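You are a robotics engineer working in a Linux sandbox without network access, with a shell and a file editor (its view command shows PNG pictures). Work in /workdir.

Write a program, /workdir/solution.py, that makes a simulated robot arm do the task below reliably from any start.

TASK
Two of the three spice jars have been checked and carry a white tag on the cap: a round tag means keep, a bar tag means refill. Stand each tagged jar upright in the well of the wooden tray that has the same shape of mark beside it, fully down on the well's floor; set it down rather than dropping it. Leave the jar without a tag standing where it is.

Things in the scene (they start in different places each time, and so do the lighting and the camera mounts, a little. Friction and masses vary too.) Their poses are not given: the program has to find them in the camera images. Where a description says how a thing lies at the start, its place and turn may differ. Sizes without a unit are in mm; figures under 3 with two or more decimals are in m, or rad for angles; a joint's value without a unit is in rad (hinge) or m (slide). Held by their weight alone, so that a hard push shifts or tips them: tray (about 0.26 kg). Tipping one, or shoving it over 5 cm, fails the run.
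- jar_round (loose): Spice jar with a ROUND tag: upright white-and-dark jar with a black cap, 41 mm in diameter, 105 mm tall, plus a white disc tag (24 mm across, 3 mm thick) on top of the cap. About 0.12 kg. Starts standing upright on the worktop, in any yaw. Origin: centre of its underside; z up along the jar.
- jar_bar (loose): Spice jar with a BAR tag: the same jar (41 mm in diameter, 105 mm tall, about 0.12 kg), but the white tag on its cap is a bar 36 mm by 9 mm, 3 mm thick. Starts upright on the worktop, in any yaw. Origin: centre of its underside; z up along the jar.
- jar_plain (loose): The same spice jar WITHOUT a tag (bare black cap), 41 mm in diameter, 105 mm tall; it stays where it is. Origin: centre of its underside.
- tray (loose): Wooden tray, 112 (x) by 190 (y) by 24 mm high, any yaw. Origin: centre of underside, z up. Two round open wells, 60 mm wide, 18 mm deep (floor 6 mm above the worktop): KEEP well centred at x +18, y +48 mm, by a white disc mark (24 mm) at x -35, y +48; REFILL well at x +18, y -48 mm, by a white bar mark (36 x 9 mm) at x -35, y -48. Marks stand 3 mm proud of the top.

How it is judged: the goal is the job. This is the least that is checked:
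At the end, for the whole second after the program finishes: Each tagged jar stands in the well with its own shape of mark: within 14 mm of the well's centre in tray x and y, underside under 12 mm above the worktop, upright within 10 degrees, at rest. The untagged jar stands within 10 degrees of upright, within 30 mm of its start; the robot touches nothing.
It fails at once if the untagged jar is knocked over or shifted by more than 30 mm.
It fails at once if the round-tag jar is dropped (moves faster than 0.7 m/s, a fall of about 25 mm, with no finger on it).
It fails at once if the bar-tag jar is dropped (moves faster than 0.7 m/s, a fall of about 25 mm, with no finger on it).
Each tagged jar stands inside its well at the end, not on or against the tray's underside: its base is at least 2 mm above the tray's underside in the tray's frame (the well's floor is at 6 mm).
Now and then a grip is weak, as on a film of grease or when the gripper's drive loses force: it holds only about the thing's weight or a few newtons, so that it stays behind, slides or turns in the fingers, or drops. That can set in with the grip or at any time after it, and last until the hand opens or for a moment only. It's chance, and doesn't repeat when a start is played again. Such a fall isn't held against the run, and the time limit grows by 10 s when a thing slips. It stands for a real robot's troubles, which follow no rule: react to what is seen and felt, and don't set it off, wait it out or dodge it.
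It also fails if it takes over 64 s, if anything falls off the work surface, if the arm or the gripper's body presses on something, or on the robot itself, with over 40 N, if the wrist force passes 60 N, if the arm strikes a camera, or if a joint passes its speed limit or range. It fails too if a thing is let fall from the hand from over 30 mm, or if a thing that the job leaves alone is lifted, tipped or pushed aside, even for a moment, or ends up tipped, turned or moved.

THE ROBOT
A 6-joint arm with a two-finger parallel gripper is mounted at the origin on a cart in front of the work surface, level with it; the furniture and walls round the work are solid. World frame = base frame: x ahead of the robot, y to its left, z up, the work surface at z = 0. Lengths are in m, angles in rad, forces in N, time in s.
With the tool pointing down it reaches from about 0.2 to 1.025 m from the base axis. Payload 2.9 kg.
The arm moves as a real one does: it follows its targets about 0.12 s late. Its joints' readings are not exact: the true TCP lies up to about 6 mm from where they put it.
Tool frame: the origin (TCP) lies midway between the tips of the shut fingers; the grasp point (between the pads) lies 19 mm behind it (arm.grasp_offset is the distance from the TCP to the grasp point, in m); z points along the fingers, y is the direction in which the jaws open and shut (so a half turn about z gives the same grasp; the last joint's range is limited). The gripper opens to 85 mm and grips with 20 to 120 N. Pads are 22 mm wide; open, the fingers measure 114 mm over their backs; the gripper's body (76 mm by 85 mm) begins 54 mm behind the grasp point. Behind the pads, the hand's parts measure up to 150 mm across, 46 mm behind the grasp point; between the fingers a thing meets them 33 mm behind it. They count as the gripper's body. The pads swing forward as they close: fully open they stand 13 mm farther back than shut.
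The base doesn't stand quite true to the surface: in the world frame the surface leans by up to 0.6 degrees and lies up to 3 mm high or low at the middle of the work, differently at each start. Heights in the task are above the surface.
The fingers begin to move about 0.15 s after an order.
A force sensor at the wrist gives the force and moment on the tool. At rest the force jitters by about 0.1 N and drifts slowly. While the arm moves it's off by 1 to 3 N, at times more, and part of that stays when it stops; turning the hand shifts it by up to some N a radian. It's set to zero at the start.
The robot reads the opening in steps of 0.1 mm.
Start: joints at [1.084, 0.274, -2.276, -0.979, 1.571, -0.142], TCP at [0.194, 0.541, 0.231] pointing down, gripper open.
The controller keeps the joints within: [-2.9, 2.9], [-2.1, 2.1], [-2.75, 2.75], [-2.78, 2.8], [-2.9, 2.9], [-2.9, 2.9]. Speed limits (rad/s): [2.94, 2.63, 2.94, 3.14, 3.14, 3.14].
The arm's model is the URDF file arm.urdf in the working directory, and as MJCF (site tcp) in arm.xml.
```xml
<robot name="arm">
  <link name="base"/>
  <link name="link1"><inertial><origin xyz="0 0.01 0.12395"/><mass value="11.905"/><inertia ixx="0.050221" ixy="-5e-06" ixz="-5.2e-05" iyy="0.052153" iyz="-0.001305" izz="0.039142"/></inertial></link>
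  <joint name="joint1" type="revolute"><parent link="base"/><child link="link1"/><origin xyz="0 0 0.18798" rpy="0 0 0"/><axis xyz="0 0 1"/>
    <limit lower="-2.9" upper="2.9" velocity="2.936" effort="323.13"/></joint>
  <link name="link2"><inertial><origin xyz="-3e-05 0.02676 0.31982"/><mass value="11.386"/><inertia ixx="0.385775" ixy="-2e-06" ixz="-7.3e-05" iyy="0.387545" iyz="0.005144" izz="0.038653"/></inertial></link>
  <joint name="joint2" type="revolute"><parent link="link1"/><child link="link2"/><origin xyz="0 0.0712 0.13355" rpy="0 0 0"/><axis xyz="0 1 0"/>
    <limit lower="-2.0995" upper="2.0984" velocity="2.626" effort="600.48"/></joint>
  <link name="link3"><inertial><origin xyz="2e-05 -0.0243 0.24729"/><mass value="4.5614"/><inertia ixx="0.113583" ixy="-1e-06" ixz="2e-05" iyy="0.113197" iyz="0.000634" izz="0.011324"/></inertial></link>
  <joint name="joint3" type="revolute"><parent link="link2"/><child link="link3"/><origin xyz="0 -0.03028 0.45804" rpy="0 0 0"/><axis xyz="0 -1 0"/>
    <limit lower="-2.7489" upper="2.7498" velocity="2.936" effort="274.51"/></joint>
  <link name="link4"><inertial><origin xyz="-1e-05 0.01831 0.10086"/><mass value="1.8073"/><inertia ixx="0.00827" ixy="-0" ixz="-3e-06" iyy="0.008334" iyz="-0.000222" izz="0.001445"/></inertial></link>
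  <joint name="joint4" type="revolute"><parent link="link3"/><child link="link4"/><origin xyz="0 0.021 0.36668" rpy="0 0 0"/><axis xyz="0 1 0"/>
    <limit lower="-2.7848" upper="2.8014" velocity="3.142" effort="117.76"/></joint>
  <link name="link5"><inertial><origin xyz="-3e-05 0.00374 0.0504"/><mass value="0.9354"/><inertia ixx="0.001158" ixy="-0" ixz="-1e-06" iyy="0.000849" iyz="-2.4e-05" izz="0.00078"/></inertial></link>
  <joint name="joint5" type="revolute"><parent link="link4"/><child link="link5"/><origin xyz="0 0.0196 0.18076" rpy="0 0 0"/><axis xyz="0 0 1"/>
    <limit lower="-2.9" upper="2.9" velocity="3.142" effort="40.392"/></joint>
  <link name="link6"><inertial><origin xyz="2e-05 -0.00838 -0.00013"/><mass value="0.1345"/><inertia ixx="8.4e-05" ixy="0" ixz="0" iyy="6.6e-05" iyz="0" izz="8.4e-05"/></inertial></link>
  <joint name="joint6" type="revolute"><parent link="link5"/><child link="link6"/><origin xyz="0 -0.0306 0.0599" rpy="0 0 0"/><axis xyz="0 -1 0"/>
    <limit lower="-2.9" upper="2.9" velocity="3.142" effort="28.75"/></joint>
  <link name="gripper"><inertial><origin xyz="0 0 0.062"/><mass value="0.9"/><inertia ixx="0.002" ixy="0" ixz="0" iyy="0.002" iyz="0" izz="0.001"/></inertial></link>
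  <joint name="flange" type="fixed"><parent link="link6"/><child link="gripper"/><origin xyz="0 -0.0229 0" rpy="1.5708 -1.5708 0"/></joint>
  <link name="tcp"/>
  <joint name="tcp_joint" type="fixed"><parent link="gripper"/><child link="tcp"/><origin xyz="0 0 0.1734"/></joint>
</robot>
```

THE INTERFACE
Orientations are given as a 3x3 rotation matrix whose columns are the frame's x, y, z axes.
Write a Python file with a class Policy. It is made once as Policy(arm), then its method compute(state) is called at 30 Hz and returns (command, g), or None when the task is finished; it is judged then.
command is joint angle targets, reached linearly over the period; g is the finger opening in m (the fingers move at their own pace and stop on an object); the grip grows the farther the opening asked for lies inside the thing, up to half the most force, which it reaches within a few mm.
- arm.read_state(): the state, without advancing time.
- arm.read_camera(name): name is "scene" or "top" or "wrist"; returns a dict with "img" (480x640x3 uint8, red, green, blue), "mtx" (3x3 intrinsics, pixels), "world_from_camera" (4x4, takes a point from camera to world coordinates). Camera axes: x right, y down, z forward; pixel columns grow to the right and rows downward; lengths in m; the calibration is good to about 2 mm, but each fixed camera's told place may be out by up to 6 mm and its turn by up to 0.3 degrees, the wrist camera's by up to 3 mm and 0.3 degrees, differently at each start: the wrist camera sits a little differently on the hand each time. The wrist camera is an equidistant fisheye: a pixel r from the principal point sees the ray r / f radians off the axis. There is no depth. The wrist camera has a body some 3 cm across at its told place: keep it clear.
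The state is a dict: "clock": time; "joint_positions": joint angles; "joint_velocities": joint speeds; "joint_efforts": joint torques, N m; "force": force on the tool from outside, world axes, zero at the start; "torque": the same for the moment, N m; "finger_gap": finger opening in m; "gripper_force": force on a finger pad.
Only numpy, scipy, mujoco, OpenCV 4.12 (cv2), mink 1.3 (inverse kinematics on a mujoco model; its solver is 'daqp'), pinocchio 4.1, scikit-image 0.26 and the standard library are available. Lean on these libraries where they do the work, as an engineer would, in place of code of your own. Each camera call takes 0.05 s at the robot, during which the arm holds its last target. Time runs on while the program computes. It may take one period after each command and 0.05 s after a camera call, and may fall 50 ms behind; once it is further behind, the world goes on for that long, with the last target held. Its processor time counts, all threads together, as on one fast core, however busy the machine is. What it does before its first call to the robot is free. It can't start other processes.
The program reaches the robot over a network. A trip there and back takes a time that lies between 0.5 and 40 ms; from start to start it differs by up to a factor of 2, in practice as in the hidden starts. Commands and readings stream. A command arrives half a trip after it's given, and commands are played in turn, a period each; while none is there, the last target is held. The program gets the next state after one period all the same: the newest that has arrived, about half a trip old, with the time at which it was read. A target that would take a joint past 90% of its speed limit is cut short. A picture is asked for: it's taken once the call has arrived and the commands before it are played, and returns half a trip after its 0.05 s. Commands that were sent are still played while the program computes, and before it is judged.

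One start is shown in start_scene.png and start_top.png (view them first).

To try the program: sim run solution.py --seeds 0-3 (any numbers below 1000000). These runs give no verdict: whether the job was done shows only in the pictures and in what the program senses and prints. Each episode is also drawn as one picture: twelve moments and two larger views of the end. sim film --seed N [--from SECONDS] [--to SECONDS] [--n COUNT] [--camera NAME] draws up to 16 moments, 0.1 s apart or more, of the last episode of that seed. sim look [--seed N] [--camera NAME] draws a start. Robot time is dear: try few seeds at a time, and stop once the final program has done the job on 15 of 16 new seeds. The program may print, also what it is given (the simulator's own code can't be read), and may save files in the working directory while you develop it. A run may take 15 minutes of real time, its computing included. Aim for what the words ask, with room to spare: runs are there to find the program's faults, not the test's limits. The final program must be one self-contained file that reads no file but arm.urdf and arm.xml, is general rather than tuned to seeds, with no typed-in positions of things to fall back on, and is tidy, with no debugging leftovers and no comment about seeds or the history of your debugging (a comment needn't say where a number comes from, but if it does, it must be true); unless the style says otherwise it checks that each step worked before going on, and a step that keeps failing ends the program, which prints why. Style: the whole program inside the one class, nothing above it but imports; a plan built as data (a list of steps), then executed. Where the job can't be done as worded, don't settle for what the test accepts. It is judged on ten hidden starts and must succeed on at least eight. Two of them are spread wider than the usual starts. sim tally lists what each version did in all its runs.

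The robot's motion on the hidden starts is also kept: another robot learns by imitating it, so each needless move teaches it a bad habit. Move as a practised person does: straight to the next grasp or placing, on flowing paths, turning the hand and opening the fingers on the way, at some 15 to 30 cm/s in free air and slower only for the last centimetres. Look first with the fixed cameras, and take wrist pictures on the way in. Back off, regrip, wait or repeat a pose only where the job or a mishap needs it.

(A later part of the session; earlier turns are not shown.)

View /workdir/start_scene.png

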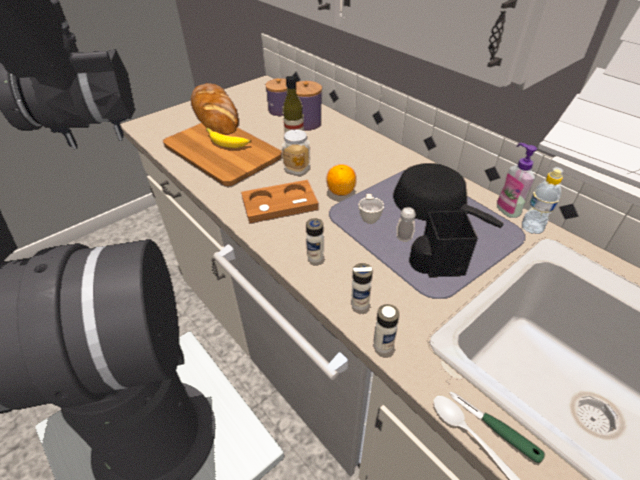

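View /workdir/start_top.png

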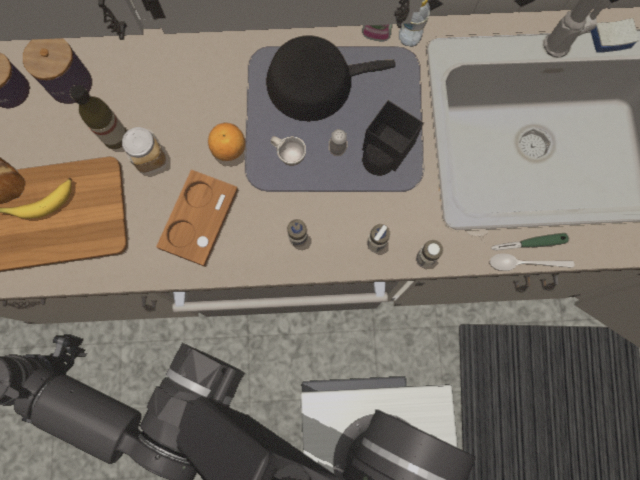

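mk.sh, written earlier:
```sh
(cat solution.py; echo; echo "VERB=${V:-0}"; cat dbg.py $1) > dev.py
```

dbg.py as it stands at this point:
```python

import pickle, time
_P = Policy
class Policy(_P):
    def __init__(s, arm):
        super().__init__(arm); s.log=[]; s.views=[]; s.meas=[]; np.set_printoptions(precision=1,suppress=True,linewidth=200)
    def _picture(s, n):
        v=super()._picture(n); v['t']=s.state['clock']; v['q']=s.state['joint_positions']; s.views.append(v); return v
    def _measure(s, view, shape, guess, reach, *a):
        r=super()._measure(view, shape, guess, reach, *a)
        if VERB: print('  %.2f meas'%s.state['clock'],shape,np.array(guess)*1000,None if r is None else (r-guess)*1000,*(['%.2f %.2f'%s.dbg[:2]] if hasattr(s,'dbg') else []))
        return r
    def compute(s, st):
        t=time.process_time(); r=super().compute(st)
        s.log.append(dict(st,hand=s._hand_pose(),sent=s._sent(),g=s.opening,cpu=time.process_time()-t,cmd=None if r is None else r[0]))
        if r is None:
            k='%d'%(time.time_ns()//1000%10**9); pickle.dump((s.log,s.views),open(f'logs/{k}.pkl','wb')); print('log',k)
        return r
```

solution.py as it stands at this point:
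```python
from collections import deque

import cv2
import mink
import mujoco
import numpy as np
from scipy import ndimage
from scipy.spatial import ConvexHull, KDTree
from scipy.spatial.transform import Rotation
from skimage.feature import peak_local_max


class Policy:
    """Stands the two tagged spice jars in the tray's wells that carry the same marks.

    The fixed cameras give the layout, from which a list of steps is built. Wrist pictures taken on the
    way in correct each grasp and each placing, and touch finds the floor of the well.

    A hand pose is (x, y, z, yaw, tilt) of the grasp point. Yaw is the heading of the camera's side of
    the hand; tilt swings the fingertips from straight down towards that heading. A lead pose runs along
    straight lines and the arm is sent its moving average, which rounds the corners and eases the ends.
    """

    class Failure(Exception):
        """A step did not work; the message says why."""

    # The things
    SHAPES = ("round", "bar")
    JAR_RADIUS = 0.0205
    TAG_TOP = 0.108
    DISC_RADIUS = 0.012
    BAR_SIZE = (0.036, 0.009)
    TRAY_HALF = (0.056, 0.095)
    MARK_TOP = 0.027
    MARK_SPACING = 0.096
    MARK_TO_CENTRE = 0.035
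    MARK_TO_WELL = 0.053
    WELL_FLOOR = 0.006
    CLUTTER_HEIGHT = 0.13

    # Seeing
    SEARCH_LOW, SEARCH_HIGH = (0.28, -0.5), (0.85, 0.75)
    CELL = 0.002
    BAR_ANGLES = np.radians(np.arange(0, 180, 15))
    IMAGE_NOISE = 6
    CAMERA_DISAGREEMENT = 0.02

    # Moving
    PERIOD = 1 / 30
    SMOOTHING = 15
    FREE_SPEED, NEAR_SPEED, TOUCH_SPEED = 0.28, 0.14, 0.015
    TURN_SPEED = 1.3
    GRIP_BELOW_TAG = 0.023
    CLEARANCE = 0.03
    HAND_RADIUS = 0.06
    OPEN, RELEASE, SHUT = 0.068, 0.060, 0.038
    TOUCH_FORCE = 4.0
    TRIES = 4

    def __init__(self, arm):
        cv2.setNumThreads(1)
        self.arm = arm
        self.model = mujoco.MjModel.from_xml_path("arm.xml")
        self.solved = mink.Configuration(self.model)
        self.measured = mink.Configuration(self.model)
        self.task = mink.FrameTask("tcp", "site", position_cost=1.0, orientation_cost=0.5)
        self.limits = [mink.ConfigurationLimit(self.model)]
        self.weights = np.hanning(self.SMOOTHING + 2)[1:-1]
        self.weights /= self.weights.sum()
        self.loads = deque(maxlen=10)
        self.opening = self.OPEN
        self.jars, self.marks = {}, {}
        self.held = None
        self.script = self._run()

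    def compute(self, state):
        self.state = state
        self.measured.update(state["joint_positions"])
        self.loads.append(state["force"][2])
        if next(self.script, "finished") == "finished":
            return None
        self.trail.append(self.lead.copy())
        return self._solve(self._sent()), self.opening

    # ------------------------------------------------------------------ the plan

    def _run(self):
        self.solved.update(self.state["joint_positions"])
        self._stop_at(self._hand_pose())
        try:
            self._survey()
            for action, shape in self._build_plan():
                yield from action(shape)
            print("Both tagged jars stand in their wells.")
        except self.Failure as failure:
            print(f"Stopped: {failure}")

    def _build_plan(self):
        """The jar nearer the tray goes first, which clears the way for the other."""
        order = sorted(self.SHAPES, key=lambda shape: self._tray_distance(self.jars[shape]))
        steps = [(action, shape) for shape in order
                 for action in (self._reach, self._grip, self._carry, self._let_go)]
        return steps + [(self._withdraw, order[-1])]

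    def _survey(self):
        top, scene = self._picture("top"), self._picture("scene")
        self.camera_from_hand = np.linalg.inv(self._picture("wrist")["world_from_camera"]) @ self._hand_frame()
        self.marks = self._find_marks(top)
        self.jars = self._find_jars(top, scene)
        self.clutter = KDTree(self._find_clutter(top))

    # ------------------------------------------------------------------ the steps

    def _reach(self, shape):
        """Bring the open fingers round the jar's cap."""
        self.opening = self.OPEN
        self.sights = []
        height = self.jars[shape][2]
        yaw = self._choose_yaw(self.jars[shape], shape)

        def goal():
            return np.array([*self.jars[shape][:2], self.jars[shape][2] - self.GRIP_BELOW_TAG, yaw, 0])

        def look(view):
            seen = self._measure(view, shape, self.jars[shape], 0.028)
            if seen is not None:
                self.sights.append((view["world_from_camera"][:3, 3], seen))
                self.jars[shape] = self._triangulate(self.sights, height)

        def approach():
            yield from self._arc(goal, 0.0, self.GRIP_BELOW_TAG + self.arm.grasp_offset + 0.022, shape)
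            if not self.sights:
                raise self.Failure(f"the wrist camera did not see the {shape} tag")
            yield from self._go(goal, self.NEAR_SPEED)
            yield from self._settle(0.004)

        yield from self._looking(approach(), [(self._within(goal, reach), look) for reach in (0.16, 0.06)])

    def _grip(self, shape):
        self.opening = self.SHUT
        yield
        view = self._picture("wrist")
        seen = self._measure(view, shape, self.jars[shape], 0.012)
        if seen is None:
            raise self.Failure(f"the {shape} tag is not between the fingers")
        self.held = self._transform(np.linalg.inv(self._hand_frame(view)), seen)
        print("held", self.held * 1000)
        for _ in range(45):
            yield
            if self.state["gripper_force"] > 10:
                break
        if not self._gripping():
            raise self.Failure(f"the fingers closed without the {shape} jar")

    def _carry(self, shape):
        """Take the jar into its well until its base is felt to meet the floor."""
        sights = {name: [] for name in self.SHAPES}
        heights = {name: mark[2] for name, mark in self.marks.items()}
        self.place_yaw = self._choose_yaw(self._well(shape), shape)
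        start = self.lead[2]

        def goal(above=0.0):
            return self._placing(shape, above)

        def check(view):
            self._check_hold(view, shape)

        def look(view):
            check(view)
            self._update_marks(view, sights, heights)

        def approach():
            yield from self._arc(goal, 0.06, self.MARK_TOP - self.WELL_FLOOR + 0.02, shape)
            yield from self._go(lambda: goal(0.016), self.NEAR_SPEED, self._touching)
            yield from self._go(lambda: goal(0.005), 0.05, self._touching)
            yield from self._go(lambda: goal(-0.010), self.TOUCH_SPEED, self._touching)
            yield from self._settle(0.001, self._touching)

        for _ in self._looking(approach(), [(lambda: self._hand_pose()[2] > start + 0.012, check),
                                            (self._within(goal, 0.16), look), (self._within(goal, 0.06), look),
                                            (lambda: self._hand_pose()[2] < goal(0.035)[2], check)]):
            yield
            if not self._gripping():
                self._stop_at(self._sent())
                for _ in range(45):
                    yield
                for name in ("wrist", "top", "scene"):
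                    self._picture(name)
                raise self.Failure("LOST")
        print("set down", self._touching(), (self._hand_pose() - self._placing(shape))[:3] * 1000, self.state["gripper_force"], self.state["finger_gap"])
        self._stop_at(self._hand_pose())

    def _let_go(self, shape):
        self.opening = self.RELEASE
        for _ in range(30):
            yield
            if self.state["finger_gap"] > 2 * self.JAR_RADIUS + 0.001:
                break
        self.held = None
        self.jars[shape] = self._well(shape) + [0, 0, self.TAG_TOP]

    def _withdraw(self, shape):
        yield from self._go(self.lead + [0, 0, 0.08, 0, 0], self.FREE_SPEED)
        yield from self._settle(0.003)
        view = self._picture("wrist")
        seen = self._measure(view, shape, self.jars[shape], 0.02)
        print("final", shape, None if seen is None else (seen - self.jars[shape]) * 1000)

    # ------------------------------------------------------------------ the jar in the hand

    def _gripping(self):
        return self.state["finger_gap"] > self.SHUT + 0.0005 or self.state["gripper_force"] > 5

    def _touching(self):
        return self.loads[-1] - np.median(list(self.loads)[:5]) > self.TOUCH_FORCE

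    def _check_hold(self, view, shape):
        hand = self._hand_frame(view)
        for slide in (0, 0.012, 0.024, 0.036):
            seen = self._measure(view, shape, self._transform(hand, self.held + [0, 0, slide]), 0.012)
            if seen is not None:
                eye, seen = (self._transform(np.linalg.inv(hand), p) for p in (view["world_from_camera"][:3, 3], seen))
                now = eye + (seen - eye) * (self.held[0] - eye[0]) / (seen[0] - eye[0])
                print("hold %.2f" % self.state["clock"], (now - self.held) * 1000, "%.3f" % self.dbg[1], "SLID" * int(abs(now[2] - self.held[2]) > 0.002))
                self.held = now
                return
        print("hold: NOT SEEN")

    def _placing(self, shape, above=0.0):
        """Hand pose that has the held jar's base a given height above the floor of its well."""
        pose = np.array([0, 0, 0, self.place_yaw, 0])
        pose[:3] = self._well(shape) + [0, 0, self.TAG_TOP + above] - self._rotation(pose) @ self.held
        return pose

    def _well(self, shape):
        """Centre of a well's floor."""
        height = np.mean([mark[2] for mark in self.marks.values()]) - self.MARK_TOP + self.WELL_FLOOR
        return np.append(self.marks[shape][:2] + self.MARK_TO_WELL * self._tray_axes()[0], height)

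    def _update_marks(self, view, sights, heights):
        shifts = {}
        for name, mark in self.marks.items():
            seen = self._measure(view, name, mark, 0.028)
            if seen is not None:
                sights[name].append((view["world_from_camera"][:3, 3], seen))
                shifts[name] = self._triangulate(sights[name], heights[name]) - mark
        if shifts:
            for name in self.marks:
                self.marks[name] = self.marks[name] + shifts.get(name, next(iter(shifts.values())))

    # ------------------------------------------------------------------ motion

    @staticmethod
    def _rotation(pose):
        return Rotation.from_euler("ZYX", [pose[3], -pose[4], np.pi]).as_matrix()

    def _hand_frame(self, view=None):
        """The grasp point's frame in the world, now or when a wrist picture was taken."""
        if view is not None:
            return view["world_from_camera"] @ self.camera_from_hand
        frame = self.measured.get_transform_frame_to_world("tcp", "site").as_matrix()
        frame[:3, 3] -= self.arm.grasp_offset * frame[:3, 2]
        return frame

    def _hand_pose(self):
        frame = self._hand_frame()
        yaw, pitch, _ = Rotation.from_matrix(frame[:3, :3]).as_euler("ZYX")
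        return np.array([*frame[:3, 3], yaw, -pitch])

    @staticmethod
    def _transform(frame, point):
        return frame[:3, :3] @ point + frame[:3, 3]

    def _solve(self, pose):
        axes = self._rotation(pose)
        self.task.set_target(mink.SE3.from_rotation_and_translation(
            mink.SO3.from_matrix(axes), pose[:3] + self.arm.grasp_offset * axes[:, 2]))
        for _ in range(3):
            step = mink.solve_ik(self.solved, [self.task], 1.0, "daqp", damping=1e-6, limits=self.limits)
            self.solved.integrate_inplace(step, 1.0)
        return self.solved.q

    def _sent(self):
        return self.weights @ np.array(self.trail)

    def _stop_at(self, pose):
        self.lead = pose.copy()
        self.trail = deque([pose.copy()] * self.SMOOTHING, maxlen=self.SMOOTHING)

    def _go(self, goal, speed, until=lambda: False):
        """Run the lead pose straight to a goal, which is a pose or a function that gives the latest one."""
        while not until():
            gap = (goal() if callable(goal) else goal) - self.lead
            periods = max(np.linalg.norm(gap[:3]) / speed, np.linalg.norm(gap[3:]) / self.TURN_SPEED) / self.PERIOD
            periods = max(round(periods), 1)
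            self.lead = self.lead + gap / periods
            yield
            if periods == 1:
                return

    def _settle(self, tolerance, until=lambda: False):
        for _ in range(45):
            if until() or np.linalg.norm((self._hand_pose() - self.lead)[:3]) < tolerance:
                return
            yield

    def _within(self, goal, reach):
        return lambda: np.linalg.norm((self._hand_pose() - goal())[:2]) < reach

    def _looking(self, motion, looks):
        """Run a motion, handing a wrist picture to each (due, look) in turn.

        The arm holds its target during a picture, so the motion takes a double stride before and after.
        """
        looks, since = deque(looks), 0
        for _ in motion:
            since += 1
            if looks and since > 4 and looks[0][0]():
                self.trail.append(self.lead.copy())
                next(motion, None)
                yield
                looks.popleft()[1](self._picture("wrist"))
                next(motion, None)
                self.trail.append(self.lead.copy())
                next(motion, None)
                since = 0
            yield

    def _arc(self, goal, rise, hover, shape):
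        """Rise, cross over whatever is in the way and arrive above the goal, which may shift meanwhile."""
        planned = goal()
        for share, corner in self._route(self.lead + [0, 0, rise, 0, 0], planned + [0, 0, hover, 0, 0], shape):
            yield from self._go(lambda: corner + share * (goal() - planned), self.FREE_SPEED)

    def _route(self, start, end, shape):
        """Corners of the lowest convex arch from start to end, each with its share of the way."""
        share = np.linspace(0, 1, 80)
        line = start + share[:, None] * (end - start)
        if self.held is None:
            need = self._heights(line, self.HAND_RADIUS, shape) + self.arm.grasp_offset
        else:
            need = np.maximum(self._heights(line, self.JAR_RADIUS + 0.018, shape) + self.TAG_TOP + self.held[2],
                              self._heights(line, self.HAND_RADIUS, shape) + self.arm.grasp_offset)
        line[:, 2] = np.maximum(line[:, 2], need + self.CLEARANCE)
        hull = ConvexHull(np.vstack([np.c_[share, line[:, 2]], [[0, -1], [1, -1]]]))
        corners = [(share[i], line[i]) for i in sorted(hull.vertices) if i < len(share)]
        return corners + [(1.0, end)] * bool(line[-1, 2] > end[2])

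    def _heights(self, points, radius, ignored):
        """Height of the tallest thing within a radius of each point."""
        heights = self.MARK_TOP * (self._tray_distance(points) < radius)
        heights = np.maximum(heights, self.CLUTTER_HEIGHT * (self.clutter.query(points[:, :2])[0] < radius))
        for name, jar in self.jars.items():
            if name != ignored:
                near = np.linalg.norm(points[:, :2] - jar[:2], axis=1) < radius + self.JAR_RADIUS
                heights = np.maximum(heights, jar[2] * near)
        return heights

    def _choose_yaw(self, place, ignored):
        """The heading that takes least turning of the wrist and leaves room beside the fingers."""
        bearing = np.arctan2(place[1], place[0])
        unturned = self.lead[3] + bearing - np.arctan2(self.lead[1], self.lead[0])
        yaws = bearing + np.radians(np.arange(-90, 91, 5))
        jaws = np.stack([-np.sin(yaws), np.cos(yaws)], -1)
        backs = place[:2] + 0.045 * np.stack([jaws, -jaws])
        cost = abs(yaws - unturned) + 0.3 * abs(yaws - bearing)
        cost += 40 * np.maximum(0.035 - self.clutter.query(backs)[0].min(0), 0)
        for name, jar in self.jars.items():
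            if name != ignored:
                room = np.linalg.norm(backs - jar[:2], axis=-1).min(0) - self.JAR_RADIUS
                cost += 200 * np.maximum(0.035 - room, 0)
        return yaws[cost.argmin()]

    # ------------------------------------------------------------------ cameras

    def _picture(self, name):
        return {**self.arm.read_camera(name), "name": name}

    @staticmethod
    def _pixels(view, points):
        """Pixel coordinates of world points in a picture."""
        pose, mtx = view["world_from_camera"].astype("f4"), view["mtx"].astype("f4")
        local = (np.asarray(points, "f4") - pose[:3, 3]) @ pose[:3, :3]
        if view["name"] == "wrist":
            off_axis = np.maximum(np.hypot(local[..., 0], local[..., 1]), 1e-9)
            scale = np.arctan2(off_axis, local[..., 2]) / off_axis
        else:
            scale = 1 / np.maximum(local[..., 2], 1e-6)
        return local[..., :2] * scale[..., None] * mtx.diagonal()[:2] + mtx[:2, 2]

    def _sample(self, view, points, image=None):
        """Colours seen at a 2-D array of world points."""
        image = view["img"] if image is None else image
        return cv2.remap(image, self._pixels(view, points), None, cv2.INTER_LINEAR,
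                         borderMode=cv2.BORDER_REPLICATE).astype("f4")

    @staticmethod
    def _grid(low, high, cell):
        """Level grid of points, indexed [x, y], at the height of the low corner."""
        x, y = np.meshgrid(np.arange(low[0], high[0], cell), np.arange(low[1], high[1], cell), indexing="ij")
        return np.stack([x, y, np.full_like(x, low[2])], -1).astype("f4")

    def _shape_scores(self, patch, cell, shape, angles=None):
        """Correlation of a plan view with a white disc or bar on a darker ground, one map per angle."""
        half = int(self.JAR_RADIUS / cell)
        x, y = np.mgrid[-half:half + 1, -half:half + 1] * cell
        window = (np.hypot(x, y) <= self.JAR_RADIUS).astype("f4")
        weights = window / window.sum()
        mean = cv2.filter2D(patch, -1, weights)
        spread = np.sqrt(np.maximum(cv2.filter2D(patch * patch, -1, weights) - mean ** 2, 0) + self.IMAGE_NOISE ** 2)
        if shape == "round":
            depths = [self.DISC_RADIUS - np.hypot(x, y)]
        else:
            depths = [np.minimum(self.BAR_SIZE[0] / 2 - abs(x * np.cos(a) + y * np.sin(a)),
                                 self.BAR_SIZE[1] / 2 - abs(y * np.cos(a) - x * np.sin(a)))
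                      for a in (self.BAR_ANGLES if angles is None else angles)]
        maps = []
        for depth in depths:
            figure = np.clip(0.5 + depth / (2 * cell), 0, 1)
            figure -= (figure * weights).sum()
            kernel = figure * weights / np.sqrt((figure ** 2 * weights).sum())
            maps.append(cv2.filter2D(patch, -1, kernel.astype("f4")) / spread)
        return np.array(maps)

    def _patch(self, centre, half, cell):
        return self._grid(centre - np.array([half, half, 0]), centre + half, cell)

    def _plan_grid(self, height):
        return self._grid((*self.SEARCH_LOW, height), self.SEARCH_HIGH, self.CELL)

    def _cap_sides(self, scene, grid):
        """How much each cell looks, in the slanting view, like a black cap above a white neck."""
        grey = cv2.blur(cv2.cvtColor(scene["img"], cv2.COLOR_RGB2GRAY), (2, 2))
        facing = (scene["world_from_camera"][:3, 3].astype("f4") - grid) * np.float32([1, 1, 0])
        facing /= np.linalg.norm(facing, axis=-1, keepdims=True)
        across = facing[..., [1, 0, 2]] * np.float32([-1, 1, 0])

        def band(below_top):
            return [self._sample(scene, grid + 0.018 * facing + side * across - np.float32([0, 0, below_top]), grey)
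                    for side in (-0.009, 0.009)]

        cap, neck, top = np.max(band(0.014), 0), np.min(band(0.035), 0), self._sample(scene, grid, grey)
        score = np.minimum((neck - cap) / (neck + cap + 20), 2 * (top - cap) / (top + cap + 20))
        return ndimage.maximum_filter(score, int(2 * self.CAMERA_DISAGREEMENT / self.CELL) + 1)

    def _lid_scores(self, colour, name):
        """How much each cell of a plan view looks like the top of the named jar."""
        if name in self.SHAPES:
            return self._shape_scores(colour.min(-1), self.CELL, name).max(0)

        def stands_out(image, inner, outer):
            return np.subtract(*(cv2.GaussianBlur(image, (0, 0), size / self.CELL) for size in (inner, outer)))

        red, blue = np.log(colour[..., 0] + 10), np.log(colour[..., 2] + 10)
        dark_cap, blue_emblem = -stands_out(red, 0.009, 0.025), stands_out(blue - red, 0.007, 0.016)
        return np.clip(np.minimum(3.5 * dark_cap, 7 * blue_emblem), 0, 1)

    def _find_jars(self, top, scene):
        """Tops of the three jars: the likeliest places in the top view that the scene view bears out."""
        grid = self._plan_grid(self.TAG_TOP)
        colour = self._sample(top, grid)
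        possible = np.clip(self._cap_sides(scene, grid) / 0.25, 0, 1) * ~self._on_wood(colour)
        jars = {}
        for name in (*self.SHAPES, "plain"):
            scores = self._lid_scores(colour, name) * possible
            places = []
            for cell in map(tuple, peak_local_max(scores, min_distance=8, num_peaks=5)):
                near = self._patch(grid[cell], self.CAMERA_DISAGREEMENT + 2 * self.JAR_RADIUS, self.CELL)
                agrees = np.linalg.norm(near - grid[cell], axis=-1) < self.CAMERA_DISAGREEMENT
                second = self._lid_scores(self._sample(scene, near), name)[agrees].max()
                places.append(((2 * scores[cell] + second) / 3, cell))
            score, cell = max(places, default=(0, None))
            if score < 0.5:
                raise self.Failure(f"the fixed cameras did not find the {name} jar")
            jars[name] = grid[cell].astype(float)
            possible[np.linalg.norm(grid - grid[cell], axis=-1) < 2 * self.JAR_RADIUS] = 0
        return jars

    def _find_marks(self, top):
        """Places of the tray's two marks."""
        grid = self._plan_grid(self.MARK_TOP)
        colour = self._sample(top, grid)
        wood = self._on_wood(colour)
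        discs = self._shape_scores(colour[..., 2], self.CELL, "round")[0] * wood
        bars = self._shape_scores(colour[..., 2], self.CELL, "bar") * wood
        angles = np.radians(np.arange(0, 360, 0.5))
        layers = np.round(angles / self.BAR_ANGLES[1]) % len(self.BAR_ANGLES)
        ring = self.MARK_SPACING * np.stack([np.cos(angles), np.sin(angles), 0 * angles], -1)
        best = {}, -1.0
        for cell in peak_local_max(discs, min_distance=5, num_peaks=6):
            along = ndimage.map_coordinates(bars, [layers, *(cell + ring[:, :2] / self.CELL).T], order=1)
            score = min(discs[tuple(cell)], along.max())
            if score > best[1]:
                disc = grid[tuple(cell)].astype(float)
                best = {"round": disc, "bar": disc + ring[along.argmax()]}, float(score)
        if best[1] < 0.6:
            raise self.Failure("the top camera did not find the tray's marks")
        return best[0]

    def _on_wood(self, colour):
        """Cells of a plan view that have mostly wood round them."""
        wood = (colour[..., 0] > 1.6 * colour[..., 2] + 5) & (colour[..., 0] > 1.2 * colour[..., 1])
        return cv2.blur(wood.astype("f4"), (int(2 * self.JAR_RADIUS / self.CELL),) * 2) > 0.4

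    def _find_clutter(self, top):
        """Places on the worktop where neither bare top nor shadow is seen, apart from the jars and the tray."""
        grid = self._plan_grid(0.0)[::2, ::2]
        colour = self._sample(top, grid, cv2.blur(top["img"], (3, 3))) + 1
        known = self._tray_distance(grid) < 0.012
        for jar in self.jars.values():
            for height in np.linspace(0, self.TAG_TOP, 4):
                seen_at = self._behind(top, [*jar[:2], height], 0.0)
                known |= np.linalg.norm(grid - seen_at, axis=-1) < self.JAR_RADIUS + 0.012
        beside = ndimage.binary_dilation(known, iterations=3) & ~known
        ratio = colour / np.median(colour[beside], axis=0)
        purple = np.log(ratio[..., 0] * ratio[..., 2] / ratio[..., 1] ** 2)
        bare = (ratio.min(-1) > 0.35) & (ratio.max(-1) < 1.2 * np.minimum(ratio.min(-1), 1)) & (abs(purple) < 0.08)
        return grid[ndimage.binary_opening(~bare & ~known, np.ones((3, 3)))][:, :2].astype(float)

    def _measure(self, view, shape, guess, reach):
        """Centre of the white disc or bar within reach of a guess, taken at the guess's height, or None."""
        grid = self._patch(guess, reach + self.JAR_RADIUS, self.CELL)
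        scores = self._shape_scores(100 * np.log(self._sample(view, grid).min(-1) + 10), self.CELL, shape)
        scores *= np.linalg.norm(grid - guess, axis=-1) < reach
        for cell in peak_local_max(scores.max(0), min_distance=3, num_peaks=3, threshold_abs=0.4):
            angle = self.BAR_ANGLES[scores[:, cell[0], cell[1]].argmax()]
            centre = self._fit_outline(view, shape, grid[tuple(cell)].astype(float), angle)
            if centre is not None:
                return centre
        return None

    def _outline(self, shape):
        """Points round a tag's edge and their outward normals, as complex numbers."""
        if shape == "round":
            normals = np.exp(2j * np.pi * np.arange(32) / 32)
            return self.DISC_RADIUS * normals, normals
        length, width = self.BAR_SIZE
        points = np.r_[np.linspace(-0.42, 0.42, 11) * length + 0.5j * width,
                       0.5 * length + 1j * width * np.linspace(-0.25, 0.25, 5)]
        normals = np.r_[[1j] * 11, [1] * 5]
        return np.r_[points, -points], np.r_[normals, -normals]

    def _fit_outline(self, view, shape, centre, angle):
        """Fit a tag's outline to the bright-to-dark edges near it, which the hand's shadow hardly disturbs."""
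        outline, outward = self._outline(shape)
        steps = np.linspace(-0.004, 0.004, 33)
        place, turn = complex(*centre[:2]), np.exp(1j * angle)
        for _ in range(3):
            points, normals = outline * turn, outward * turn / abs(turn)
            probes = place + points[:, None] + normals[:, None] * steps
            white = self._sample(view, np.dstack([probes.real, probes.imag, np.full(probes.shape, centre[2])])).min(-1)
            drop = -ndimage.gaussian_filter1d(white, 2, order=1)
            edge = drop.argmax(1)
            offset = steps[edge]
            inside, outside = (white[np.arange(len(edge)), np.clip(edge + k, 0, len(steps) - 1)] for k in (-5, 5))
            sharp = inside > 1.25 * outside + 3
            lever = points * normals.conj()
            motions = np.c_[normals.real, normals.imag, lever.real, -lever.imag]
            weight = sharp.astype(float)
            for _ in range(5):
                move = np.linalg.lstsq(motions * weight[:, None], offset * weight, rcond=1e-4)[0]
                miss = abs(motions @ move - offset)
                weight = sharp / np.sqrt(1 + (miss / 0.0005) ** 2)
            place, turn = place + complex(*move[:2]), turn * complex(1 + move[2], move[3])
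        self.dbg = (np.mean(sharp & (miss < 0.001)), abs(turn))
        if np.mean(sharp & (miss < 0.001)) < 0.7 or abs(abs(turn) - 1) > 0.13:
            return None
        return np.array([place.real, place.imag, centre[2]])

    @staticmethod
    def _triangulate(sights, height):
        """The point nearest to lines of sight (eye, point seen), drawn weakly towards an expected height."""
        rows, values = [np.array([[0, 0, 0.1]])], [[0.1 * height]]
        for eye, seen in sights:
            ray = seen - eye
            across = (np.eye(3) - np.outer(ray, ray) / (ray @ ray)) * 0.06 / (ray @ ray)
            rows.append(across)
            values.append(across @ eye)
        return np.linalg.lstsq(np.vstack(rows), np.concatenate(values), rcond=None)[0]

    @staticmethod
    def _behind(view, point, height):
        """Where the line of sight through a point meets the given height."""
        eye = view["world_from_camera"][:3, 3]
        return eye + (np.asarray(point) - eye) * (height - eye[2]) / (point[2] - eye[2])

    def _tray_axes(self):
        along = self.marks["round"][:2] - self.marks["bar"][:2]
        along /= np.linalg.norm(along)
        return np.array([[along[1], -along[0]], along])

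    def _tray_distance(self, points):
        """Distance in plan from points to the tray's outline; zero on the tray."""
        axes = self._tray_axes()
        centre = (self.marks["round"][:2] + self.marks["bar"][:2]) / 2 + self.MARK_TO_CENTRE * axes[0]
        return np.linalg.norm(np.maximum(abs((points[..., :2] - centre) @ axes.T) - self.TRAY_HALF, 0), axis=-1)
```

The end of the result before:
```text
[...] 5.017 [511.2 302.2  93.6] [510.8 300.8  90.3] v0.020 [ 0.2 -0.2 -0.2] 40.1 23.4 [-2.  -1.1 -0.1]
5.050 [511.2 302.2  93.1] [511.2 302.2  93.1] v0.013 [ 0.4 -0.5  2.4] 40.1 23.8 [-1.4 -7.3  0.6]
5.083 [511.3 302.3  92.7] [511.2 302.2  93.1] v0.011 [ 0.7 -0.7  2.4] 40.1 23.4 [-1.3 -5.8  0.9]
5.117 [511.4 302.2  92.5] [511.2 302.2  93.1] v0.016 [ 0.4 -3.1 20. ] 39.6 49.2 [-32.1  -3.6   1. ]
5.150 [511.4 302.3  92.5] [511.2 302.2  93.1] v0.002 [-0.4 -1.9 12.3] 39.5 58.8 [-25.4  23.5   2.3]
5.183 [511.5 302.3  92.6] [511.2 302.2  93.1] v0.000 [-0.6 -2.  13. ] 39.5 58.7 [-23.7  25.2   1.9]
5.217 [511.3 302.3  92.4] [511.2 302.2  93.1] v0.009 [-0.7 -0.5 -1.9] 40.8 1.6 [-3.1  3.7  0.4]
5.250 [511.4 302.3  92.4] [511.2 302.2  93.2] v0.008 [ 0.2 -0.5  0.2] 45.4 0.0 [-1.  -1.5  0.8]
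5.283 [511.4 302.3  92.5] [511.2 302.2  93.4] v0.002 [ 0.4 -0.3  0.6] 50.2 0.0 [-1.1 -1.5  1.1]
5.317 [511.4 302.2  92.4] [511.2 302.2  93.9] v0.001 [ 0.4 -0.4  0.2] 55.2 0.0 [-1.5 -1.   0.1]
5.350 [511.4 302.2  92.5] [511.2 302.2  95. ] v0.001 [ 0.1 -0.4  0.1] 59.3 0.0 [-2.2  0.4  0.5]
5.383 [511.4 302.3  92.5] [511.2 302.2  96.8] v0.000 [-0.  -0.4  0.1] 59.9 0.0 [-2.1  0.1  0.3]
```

```bash
cd /workdir; python - <<'E'
s=open('solution.py').read()
a=s.index("    # ------------------------------------------------------------------ the plan");b=s.index("    def _well(")
s=s[:a]+'''    # ------------------------------------------------------------------ the plan

    def _run(self):
        """Execute the plan. After a mishap the plan is built anew, beginning with the steps that mend it."""
        self.solved.update(self.state["joint_positions"])
        self.lookout = self._hand_pose()
        self._stop_at(self.lookout)
        self.plan = [(self._survey, None)]
        mishaps = Counter()
        while self.plan:
            action, shape = self.plan.pop(0)
            try:
                yield from action(shape)
            except self.Mishap as mishap:
                self._stop_at(self._hand_pose() if self._touching() else self._sent())
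                shape = mishap.shape or shape
                mishaps[shape] += 1
                if mishaps[shape] >= self.TRIES:
                    print(f"Giving up after {self.TRIES} failed tries: {mishap}.")
                    return
                print(f"{self.state['clock']:.1f} s: {mishap}; trying again.")
                self.plan = self._mending_steps(shape)
        print("Both tagged jars stand in their wells.")

    def _remaining_steps(self, first=None):
        """Steps for the jars that are not in their wells yet, in the order that takes least travel."""
        waiting = [shape for shape in self.SHAPES if shape not in self.placed]
        order = min(permutations(waiting), key=lambda order: (order[:1] != (first,), self._travel(order)))
        steps = [(action, shape) for shape in order for action in (self._reach, self._grip, self._carry, self._let_go)]
        return steps + [(self._withdraw, None)]

    def _mending_steps(self, shape):
        if shape is None:
            return [(self._survey, None)]
        self.placed.discard(shape)
        self.confirmed.clear()
        if self.held is not None and self._gripping():
            return [(self._put_down, shape), (self._find_again, shape)]
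        return [(self._find_again, shape)]

    def _travel(self, order):
        """Rough length of the hand's path for an order, with the climb over each jar that is in the way."""
        jars, here, length = dict(self.jars), self.lead[:2], 0.0
        for shape in order:
            jar, well = jars.pop(shape)[:2], self._well(shape)[:2]
            way = KDTree(np.linspace(jar, well, 50))
            blocked = any(way.query(other[:2])[0] < self.JAR_RADIUS + self.SWEEP for other in jars.values())
            length += np.linalg.norm(jar - here) + np.linalg.norm(well - jar) + blocked * self.TAG_TOP
            jars[shape] = here = well
        return length

    # ------------------------------------------------------------------ the steps

    def _survey(self, _):
        top, scene = self._picture("top"), self._picture("scene")
        self.camera_from_hand = np.linalg.inv(self._picture("wrist")["world_from_camera"]) @ self._hand_frame()
        self.marks = self._find_marks(top)
        self.jars = self._find_jars(top, scene, (*self.SHAPES, "plain"))
        for name in {*self.SHAPES, "plain"} - set(self.jars):
            raise self.Mishap(f"the fixed cameras did not find the {name} jar")
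        self.clutter = KDTree(self._find_clutter(top))
        self.worktop = Delaunay([point[:2] for point in (*self.jars.values(), *map(self._well, self.SHAPES))])
        self.first_top = top
        self.plan = self._remaining_steps()
        yield

    def _reach(self, shape):
        """Bring the open fingers round the jar's cap."""
        self.opening = self.OPEN
        sights, height = [], self.jars[shape][2]
        yaw = self._choose_yaw(self.jars[shape], shape)

        def goal():
            return np.array([*self.jars[shape][:2], self.jars[shape][2] - self.GRIP_BELOW_TAG, yaw, 0])

        def look(view):
            seen = self._measure(view, shape, self.jars[shape], self.WRIST_SEARCH)
            if seen is not None:
                sights.append((view["world_from_camera"][:3, 3], seen))
                self.jars[shape] = self._triangulate(sights, height)

        def due():
            gap = self._hand_pose() - goal()
            return np.linalg.norm(gap[:2]) < self.LOOK_RANGE and (gap[2] > 0.02 or not sights)

        def approach():
            yield from self._arc(goal, 0.0, self.GRIP_BELOW_TAG + self.arm.grasp_offset + 0.022, shape)
            if not (yield from self._wait(lambda: sights, 1.2)):
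                raise self.Mishap(f"the wrist camera did not see the {shape} tag")
            yield from self._go(goal, self.NEAR_SPEED)
            yield from self._settle(goal, 0.004)

        for _ in self._looking(approach(), look, due):
            yield
            if self._touching(self.BUMP_FORCE):
                raise self.Mishap(f"the hand bumped into something on the way to the {shape} jar")

    def _grip(self, shape):
        self.opening = self.SHUT
        yield from self._wait(lambda: self.state["finger_gap"] < 2 * self.JAR_RADIUS and self._firm(), 1.0)
        if not (self._gripping() and self._firm()):
            raise self.Mishap(f"the fingers got no firm grip on the {shape} jar")
        self.held = self._transform(np.linalg.inv(self._hand_frame()), self.jars[shape])
        self.unseen = 0

    def _carry(self, shape):
        """Take the jar into its well until its base is felt to meet the floor."""
        sights = {name: [] for name in self.SHAPES}
        heights = {name: mark[2] for name, mark in self.marks.items()}
        yaw, gripped = self._choose_yaw(self._well(shape), shape), self.held[2]

        def goal():
            return self._placing(self._well(shape), yaw)

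        def look(view):
            self._follow_held(view, shape)
            if abs(self.held[2] - gripped) > self.SLIDE or self.unseen > 1:
                raise self.Mishap(f"the {shape} jar slid in the fingers")
            if np.linalg.norm((self._hand_pose() - goal())[:2]) < self.LOOK_RANGE:
                self._update_marks(view, sights, heights)
                self._confirm(view, self.placed - self.confirmed)

        def approach():
            yield from self._arc(goal, self.LIFT, self.MARK_TOP - self.WELL_FLOOR + 0.02, shape)
            if not (yield from self._wait(lambda: any(sights.values()), 1.2)):
                raise self.Mishap("the wrist camera did not see the tray's marks")
            yield from self._lower(goal)

        for _ in self._looking(approach(), look, lambda: not self._landing(goal)):
            yield
            if not self._firm() and not (self._gripping() and self._landing(goal)):
                raise self.Mishap(f"the grip on the {shape} jar gave way")
        if self._hand_pose()[2] > goal()[2] + self.DEPTH_TOLERANCE:
            raise self.Mishap(f"the {shape} jar met something above the floor of its well")

    def _let_go(self, shape):
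        """Open the fingers and see that the jar stands in its well."""
        yield from self._release()
        self.jars[shape] = self._well(shape) + [0, 0, self.TAG_TOP]
        seen = self._measure(self._picture("wrist"), shape, self.jars[shape], self.WRIST_SEARCH)
        if not self._in_well(shape, seen):
            raise self.Mishap(f"the {shape} jar is not standing in its well")
        self.placed.add(shape)

    def _withdraw(self, _):
        """Lift the hand clear and see that both jars still stand in their wells."""
        clear = np.array([*self.lead[:2], max(self.lead[2], self.CLEAR_HEIGHT), *self.lead[3:]])
        yield from self._go(clear, self.FREE_SPEED)
        yield from self._settle(clear, 0.01)
        for camera in ("wrist", "top", "scene"):
            if self.placed - self.confirmed:
                self._confirm(self._picture(camera), self.placed - self.confirmed)
        for shape in self.placed - self.confirmed:
            raise self.Mishap(f"the {shape} jar is not seen in its well", shape)

    def _confirm(self, view, shapes):
        slack = 0.0 if view["name"] == "wrist" else self.CAMERA_DISAGREEMENT
        for shape in shapes:
            if self._in_well(shape, self._measure(view, shape, self.jars[shape], self.WRIST_SEARCH), slack):
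                self.confirmed.add(shape)

    # ------------------------------------------------------------------ steps after a mishap

    def _put_down(self, shape):
        """Stand a badly held jar on the nearest free place, or in its well if it is nearly there."""
        tag = self._transform(self._hand_frame(), self.held)
        heading_for = self._sent()[:2]
        spots = np.vstack([self._free_spots(shape), self.jars[shape] - [0, 0, self.TAG_TOP]])
        spot = spots[np.linalg.norm(spots[:, :2] - heading_for, axis=1).argmin()]
        if not self._touching() and np.linalg.norm(self._well(shape)[:2] - heading_for) < np.linalg.norm(spot[:2] - heading_for) + 0.03:
            spot = self._well(shape)
        yaw = self._choose_yaw(spot, shape)

        def goal():
            return self._placing(spot, yaw)

        def approach():
            if np.linalg.norm((spot - tag)[:2]) > 0.008:
                yield from self._arc(goal, 0.0, 0.02, shape)
            yield from self._lower(goal)

        self._follow_held(self._picture("wrist"), shape)
        for _ in self._looking(approach(), lambda view: self._follow_held(view, shape), lambda: not self._landing(goal)):
            yield
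            if not self._gripping():
                self._stop_at(self._sent())
                break
        self.jars[shape] = np.append(self._hand_pose()[:2], spot[2] + self.TAG_TOP)
        yield from self._release()

    def _find_again(self, shape):
        """Find a jar that is not where it should be, first from where the hand is, and plan on from there."""
        near = self.jars[shape] if self.held is None else np.append(self._hand_pose()[:2], self.TAG_TOP)
        yield from self._release()
        found = yield from self._find_standing(shape, near)
        if found is None:
            self.jars[shape] = near
            yield from self._arc(lambda: self.lookout, max(self.CLEAR_HEIGHT - self.lead[2], 0), 0.0, None)
            yield from self._settle(self.lookout, 0.004)
            top, scene = self._picture("top"), self._picture("scene")
            found = self._find_jars(top, scene, [shape]).get(shape)
            if found is None:
                self.plan = []
                print("LYING")
                return
        self.jars[shape] = found
        if self._in_well(shape, found):
            self.placed.add(shape)
        self.plan = self._remaining_steps(first=shape)

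    def _find_standing(self, shape, near):
        """The jar's tag, if two wrist pictures running show it at rest near a place."""
        last = None
        for _ in range(4):
            seen = self._measure(self._picture("wrist"), shape, near, 0.09)
            if seen is not None and last is not None and np.linalg.norm(seen - last) < 0.002:
                return seen
            last = seen
            yield from self._wait(lambda: False, 0.1)
        return None

    def _free_spots(self, ignored):
        """Places on the worktop with room for a standing jar."""
        spots = self._grid((*self.worktop.min_bound, 0.0), self.worktop.max_bound, 0.005).reshape(-1, 3).astype(float)
        spots = spots[self.worktop.find_simplex(spots[:, :2]) >= 0]
        return spots[(self._heights(spots, self.SWEEP, ignored) == 0)
                     & (self._heights(spots, self.HAND_RADIUS - 0.01, ignored) <= self.MARK_TOP)]

    # ------------------------------------------------------------------ the jar in the hand

    def _gripping(self):
        return self.state["finger_gap"] > 2 * self.JAR_RADIUS - 0.003

    def _firm(self):
        return self.state["gripper_force"] > self.FIRM_GRIP

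    def _touching(self, force=TOUCH_FORCE):
        return self.loads[-1] - np.median(list(self.loads)[:5]) > force

    def _release(self):
        self.opening, self.held = self.RELEASE, None
        if not (yield from self._wait(lambda: self.state["finger_gap"] > 2 * self.JAR_RADIUS + 0.001, 1.0)):
            raise self.Mishap("the fingers did not open")

    def _follow_held(self, view, shape):
        """Update where the tag is in the hand; between flat pads it can only slide along the fingers."""
        hand = self._hand_frame(view)
        self.unseen += 1
        for slide in (0, 0.014, 0.028):
            seen = self._measure(view, shape, self._transform(hand, self.held + [0, 0, slide]), 0.012)
            if seen is not None:
                eye, seen = (self._transform(np.linalg.inv(hand), p) for p in (view["world_from_camera"][:3, 3], seen))
                self.held = eye + (seen - eye) * (self.held[0] - eye[0]) / (seen[0] - eye[0])
                self.unseen = 0
                return

    def _placing(self, spot, yaw):
        """Hand pose that stands the held jar on a spot."""
        pose = np.array([0, 0, 0, yaw, 0.0])
        pose[:3] = spot + [0, 0, self.TAG_TOP] - self._rotation(pose) @ self.held
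        return pose

    def _landing(self, goal):
        gap = self._hand_pose() - goal()
        return np.linalg.norm(gap[:2]) < 0.01 and gap[2] < 0.02

    def _lower(self, goal):
        """Descend ever more slowly until the jar is felt to stand, or well past the height at which it should."""
        def above(height):
            return lambda: goal() + [0, 0, height, 0, 0]

        for height, speed in ((0.016, self.NEAR_SPEED), (0.005, 0.05), (-self.DEPTH_TOLERANCE, self.TOUCH_SPEED)):
            if self.lead[2] > above(height)()[2]:
                yield from self._go(above(height), speed, self._touching)
        yield from self._settle(self.lead, 0.002, self._touching)
        self._stop_at(self._hand_pose())

    def _in_well(self, shape, tag, slack=0.0):
        return tag is not None and np.linalg.norm((tag - self._well(shape))[:2]) < self.WELL_PLAY + slack

'''+s[b:]
a=s.index("    def _settle");b=s.index("    def _arc")
s=s[:a]+'''    def _wait(self, done, seconds):
        """Hold the lead pose until a condition is met; says whether it was met in time."""
        for _ in range(round(seconds / self.PERIOD)):
            if done():
                return True
            yield
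        return bool(done())

    def _settle(self, goal, tolerance, until=lambda: False):
        def arrived():
            self.lead = np.array(goal() if callable(goal) else goal)
            return until() or np.linalg.norm((self._hand_pose() - self.lead)[:3]) < tolerance

        yield from self._wait(arrived, 1.2)

    def _looking(self, motion, look, due):
        """Run a motion and, whenever they are due, hand wrist pictures to a function.

        The arm holds its target during a picture, so the motion takes a double stride before and after.
        """
        since = 0
        for _ in motion:
            since += 1
            if since >= self.LOOK_INTERVAL and due():
                self.trail.append(self.lead.copy())
                next(motion, None)
                yield
                look(self._picture("wrist"))
                next(motion, None)
                self.trail.append(self.lead.copy())
                next(motion, None)
                since = 0
            yield

'''+s[b:]
s=s.replace('''    class Failure(Exception):
        """A step did not work; the message says why."""
''','''    class Mishap(Exception):
        """A step did not work. It may name the jar concerned, if that is not the step's own."""

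        def __init__(self, reason, shape=None):
            super().__init__(reason)
            self.shape = shape
''')
s=s.replace("from collections import deque","from collections import Counter, deque\nfrom itertools import permutations").replace("ConvexHull, KDTree","ConvexHull, Delaunay, KDTree")
s=s.replace("def _find_jars(self, top, scene):","def _find_jars(self, top, scene, names):").replace('for name in (*self.SHAPES, "plain"):\n            scores','for name in names:\n            scores').replace("Tops of the three jars","Tops of the named jars")
s=s.replace('''            if score < 0.5:
                raise self.Failure(f"the fixed cameras did not find the {name} jar")
            jars[name] = grid[cell].astype(float)
            possible[''','''            if score > (0.78 if name in self.SHAPES else 0.5):
                jars[name] = grid[cell].astype(float)
                possible[''')
s=s.replace("self.Failure","self.Mishap").replace("self.JAR_RADIUS + 0.018","self.SWEEP").replace("mark, 0.028)","mark, self.WRIST_SEARCH)")
s=s.replace("0.068, 0.060, 0.038","0.068, 0.060, 0.036").replace("    TRIES = 4\n","""    BUMP_FORCE = 12.0
    FIRM_GRIP = 15.0
    SLIDE = 0.006
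    DEPTH_TOLERANCE = 0.010
    WELL_PLAY = 0.012
    SWEEP = 0.039
    LIFT = 0.06
    CLEAR_HEIGHT = 0.17
    WRIST_SEARCH = 0.028
    LOOK_RANGE = 0.18
    LOOK_INTERVAL = 6
    TRIES = 5
""").replace("        self.held = None\n        self.script","        self.placed, self.confirmed = set(), set()\n        self.held = None\n        self.script")
open('solution.py','w').write(s)
s=open('dbg.py').read()
s=s.replace("    def compute(s, st):",'''    def _follow_held(s, view, shape):
        h=s.held.copy(); super()._follow_held(view, shape)
        if s.unseen or abs(s.held[2]-h[2])>.0015: print('  %.2f hold'%s.state['clock'],s.unseen,s.held*1000,(s.held-h)*1000,'gf %.1f'%s.state['gripper_force'])
    def _lower(s, goal):
        yield from super()._lower(goal)
        print('  %.2f down'%s.state['clock'],s._touching(),(s._hand_pose()-goal())[:3]*1000,'held',s.held*1000,'gf %.1f'%s.state['gripper_force'])
    def _in_well(s, shape, tag, slack=0.):
        print('  %.2f well'%s.state['clock'],shape,None if tag is None else (tag-s._well(shape))[:2]*1000,slack)
        return super()._in_well(shape,tag,slack)
    def compute(s, st):''')
open('dbg.py','w').write(s)
E
cat > drop.py <<'E'
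_Q = Policy
class Policy(_Q):
    """test only: opens the fingers for a moment in mid-carry"""
    fired=None
    def compute(s, st):
        r=super().compute(st)
        if r is None: return r
        if s.fired is None and s.held is not None:
            k=max(s.SHAPES,key=lambda n:(n not in s.placed)*np.linalg.norm(s.jars[n]-s._well(n)))
            if not hasattr(s,'p0'): s.p0=s._hand_pose(); s.dd=.03+.15*(hash(st['joint_positions'].tobytes())%100)/100
            if np.linalg.norm((s._hand_pose()-s.p0)[:2])>s.dd: s.fired=st['clock']; print('DROP',s.fired,s._hand_pose()*1000)
        if s.fired and st['clock']-s.fired<.12: return r[0],.046
        return r
E
sh mk.sh drop.py; time sim run dev.py --seeds 5,7,8,9
```

```text
seed 5: ran (10.33 s, 0.39 s of it while the program computed)
  peaks (forces smoothed over 0.04 s; joint_speed as a share of its limit): {'wrist_N': 22.98, 'joint_speed': 0.54}
  printed:
    DROP 5.1583 [445.3 -28.2 208.7 -73.1   2.1]
    5.3 s: the grip on the bar jar gave way; trying again.
    LYING
    Both tagged jars stand in their wells.
    log 781556566
seed 7: ran (12.75 s, 0.42 s of it while the program computed)
  peaks (forces smoothed over 0.04 s; joint_speed as a share of its limit): {'wrist_N': 15.72, 'joint_speed': 0.34}
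  printed:
    3.6 s: the grip on the round jar gave way; trying again.
      3.83 hold 0 [-0.1  0.6 -2.5] [ 0.   0.4 17. ] gf 5.4
      5.38 down False [-0.6 -0.  -8.4] held [-0.1  0.6 -2.5] gf 6.2
      5.73 well round [-127.  -156.7] 0.0
    DROP 8.0667 [502.8 276.8 146.6 498.9   4.1]
    8.2 s: the grip on the round jar gave way; trying again.
    LYING
    Both tagged jars stand in their wells.
    log 796933158
seed 8: ran (9.98 s, 0.34 s of it while the program computed)
  peaks (forces smoothed over 0.04 s; joint_speed as a share of its limit): {'wrist_N': 16.31, 'joint_speed': 0.37}
  printed:
      4.03 hold 0 [ -0.    0.2 -19.1] [0.  1.2 1.8] gf 61.5
    DROP 4.7833 [505.  146.6 157.4 852.6   7. ]
    5.0 s: the grip on the bar jar gave way; trying again.
      4.97 hold 0 [ -0.    0.1 -18.7] [ 0.  -0.   2.1] gf 0.0
      5.22 hold 1 [ -0.    0.1 -18.7] [0. 0. 0.] gf 0.0
    LYING
    Both tagged jars stand in their wells.
    log 794195638
seed 9: ran (10.22 s, 0.53 s of it while the program computed)
  peaks (forces smoothed over 0.04 s; joint_speed as a share of its limit): {'wrist_N': 13.42, 'joint_speed': 0.39}
  printed:
    DROP 4.9833 [469.   -2.2 152.8 -27.6   6.5]
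    5.2 s: the grip on the bar jar gave way; trying again.
    LYING
    Both tagged jars stand in their wells.
    log 791798901
seed 5 drawn, picture: /workdir/pics/film_26_5.png
seed 7 drawn, picture: /workdir/pics/film_26_7.png
seed 8 drawn, picture: /workdir/pics/film_26_8.png
seed 9 drawn, picture: /workdir/pics/film_26_9.png
4 run

real	0m47.856s
user	0m0.043s
sys	0m0.000s
```

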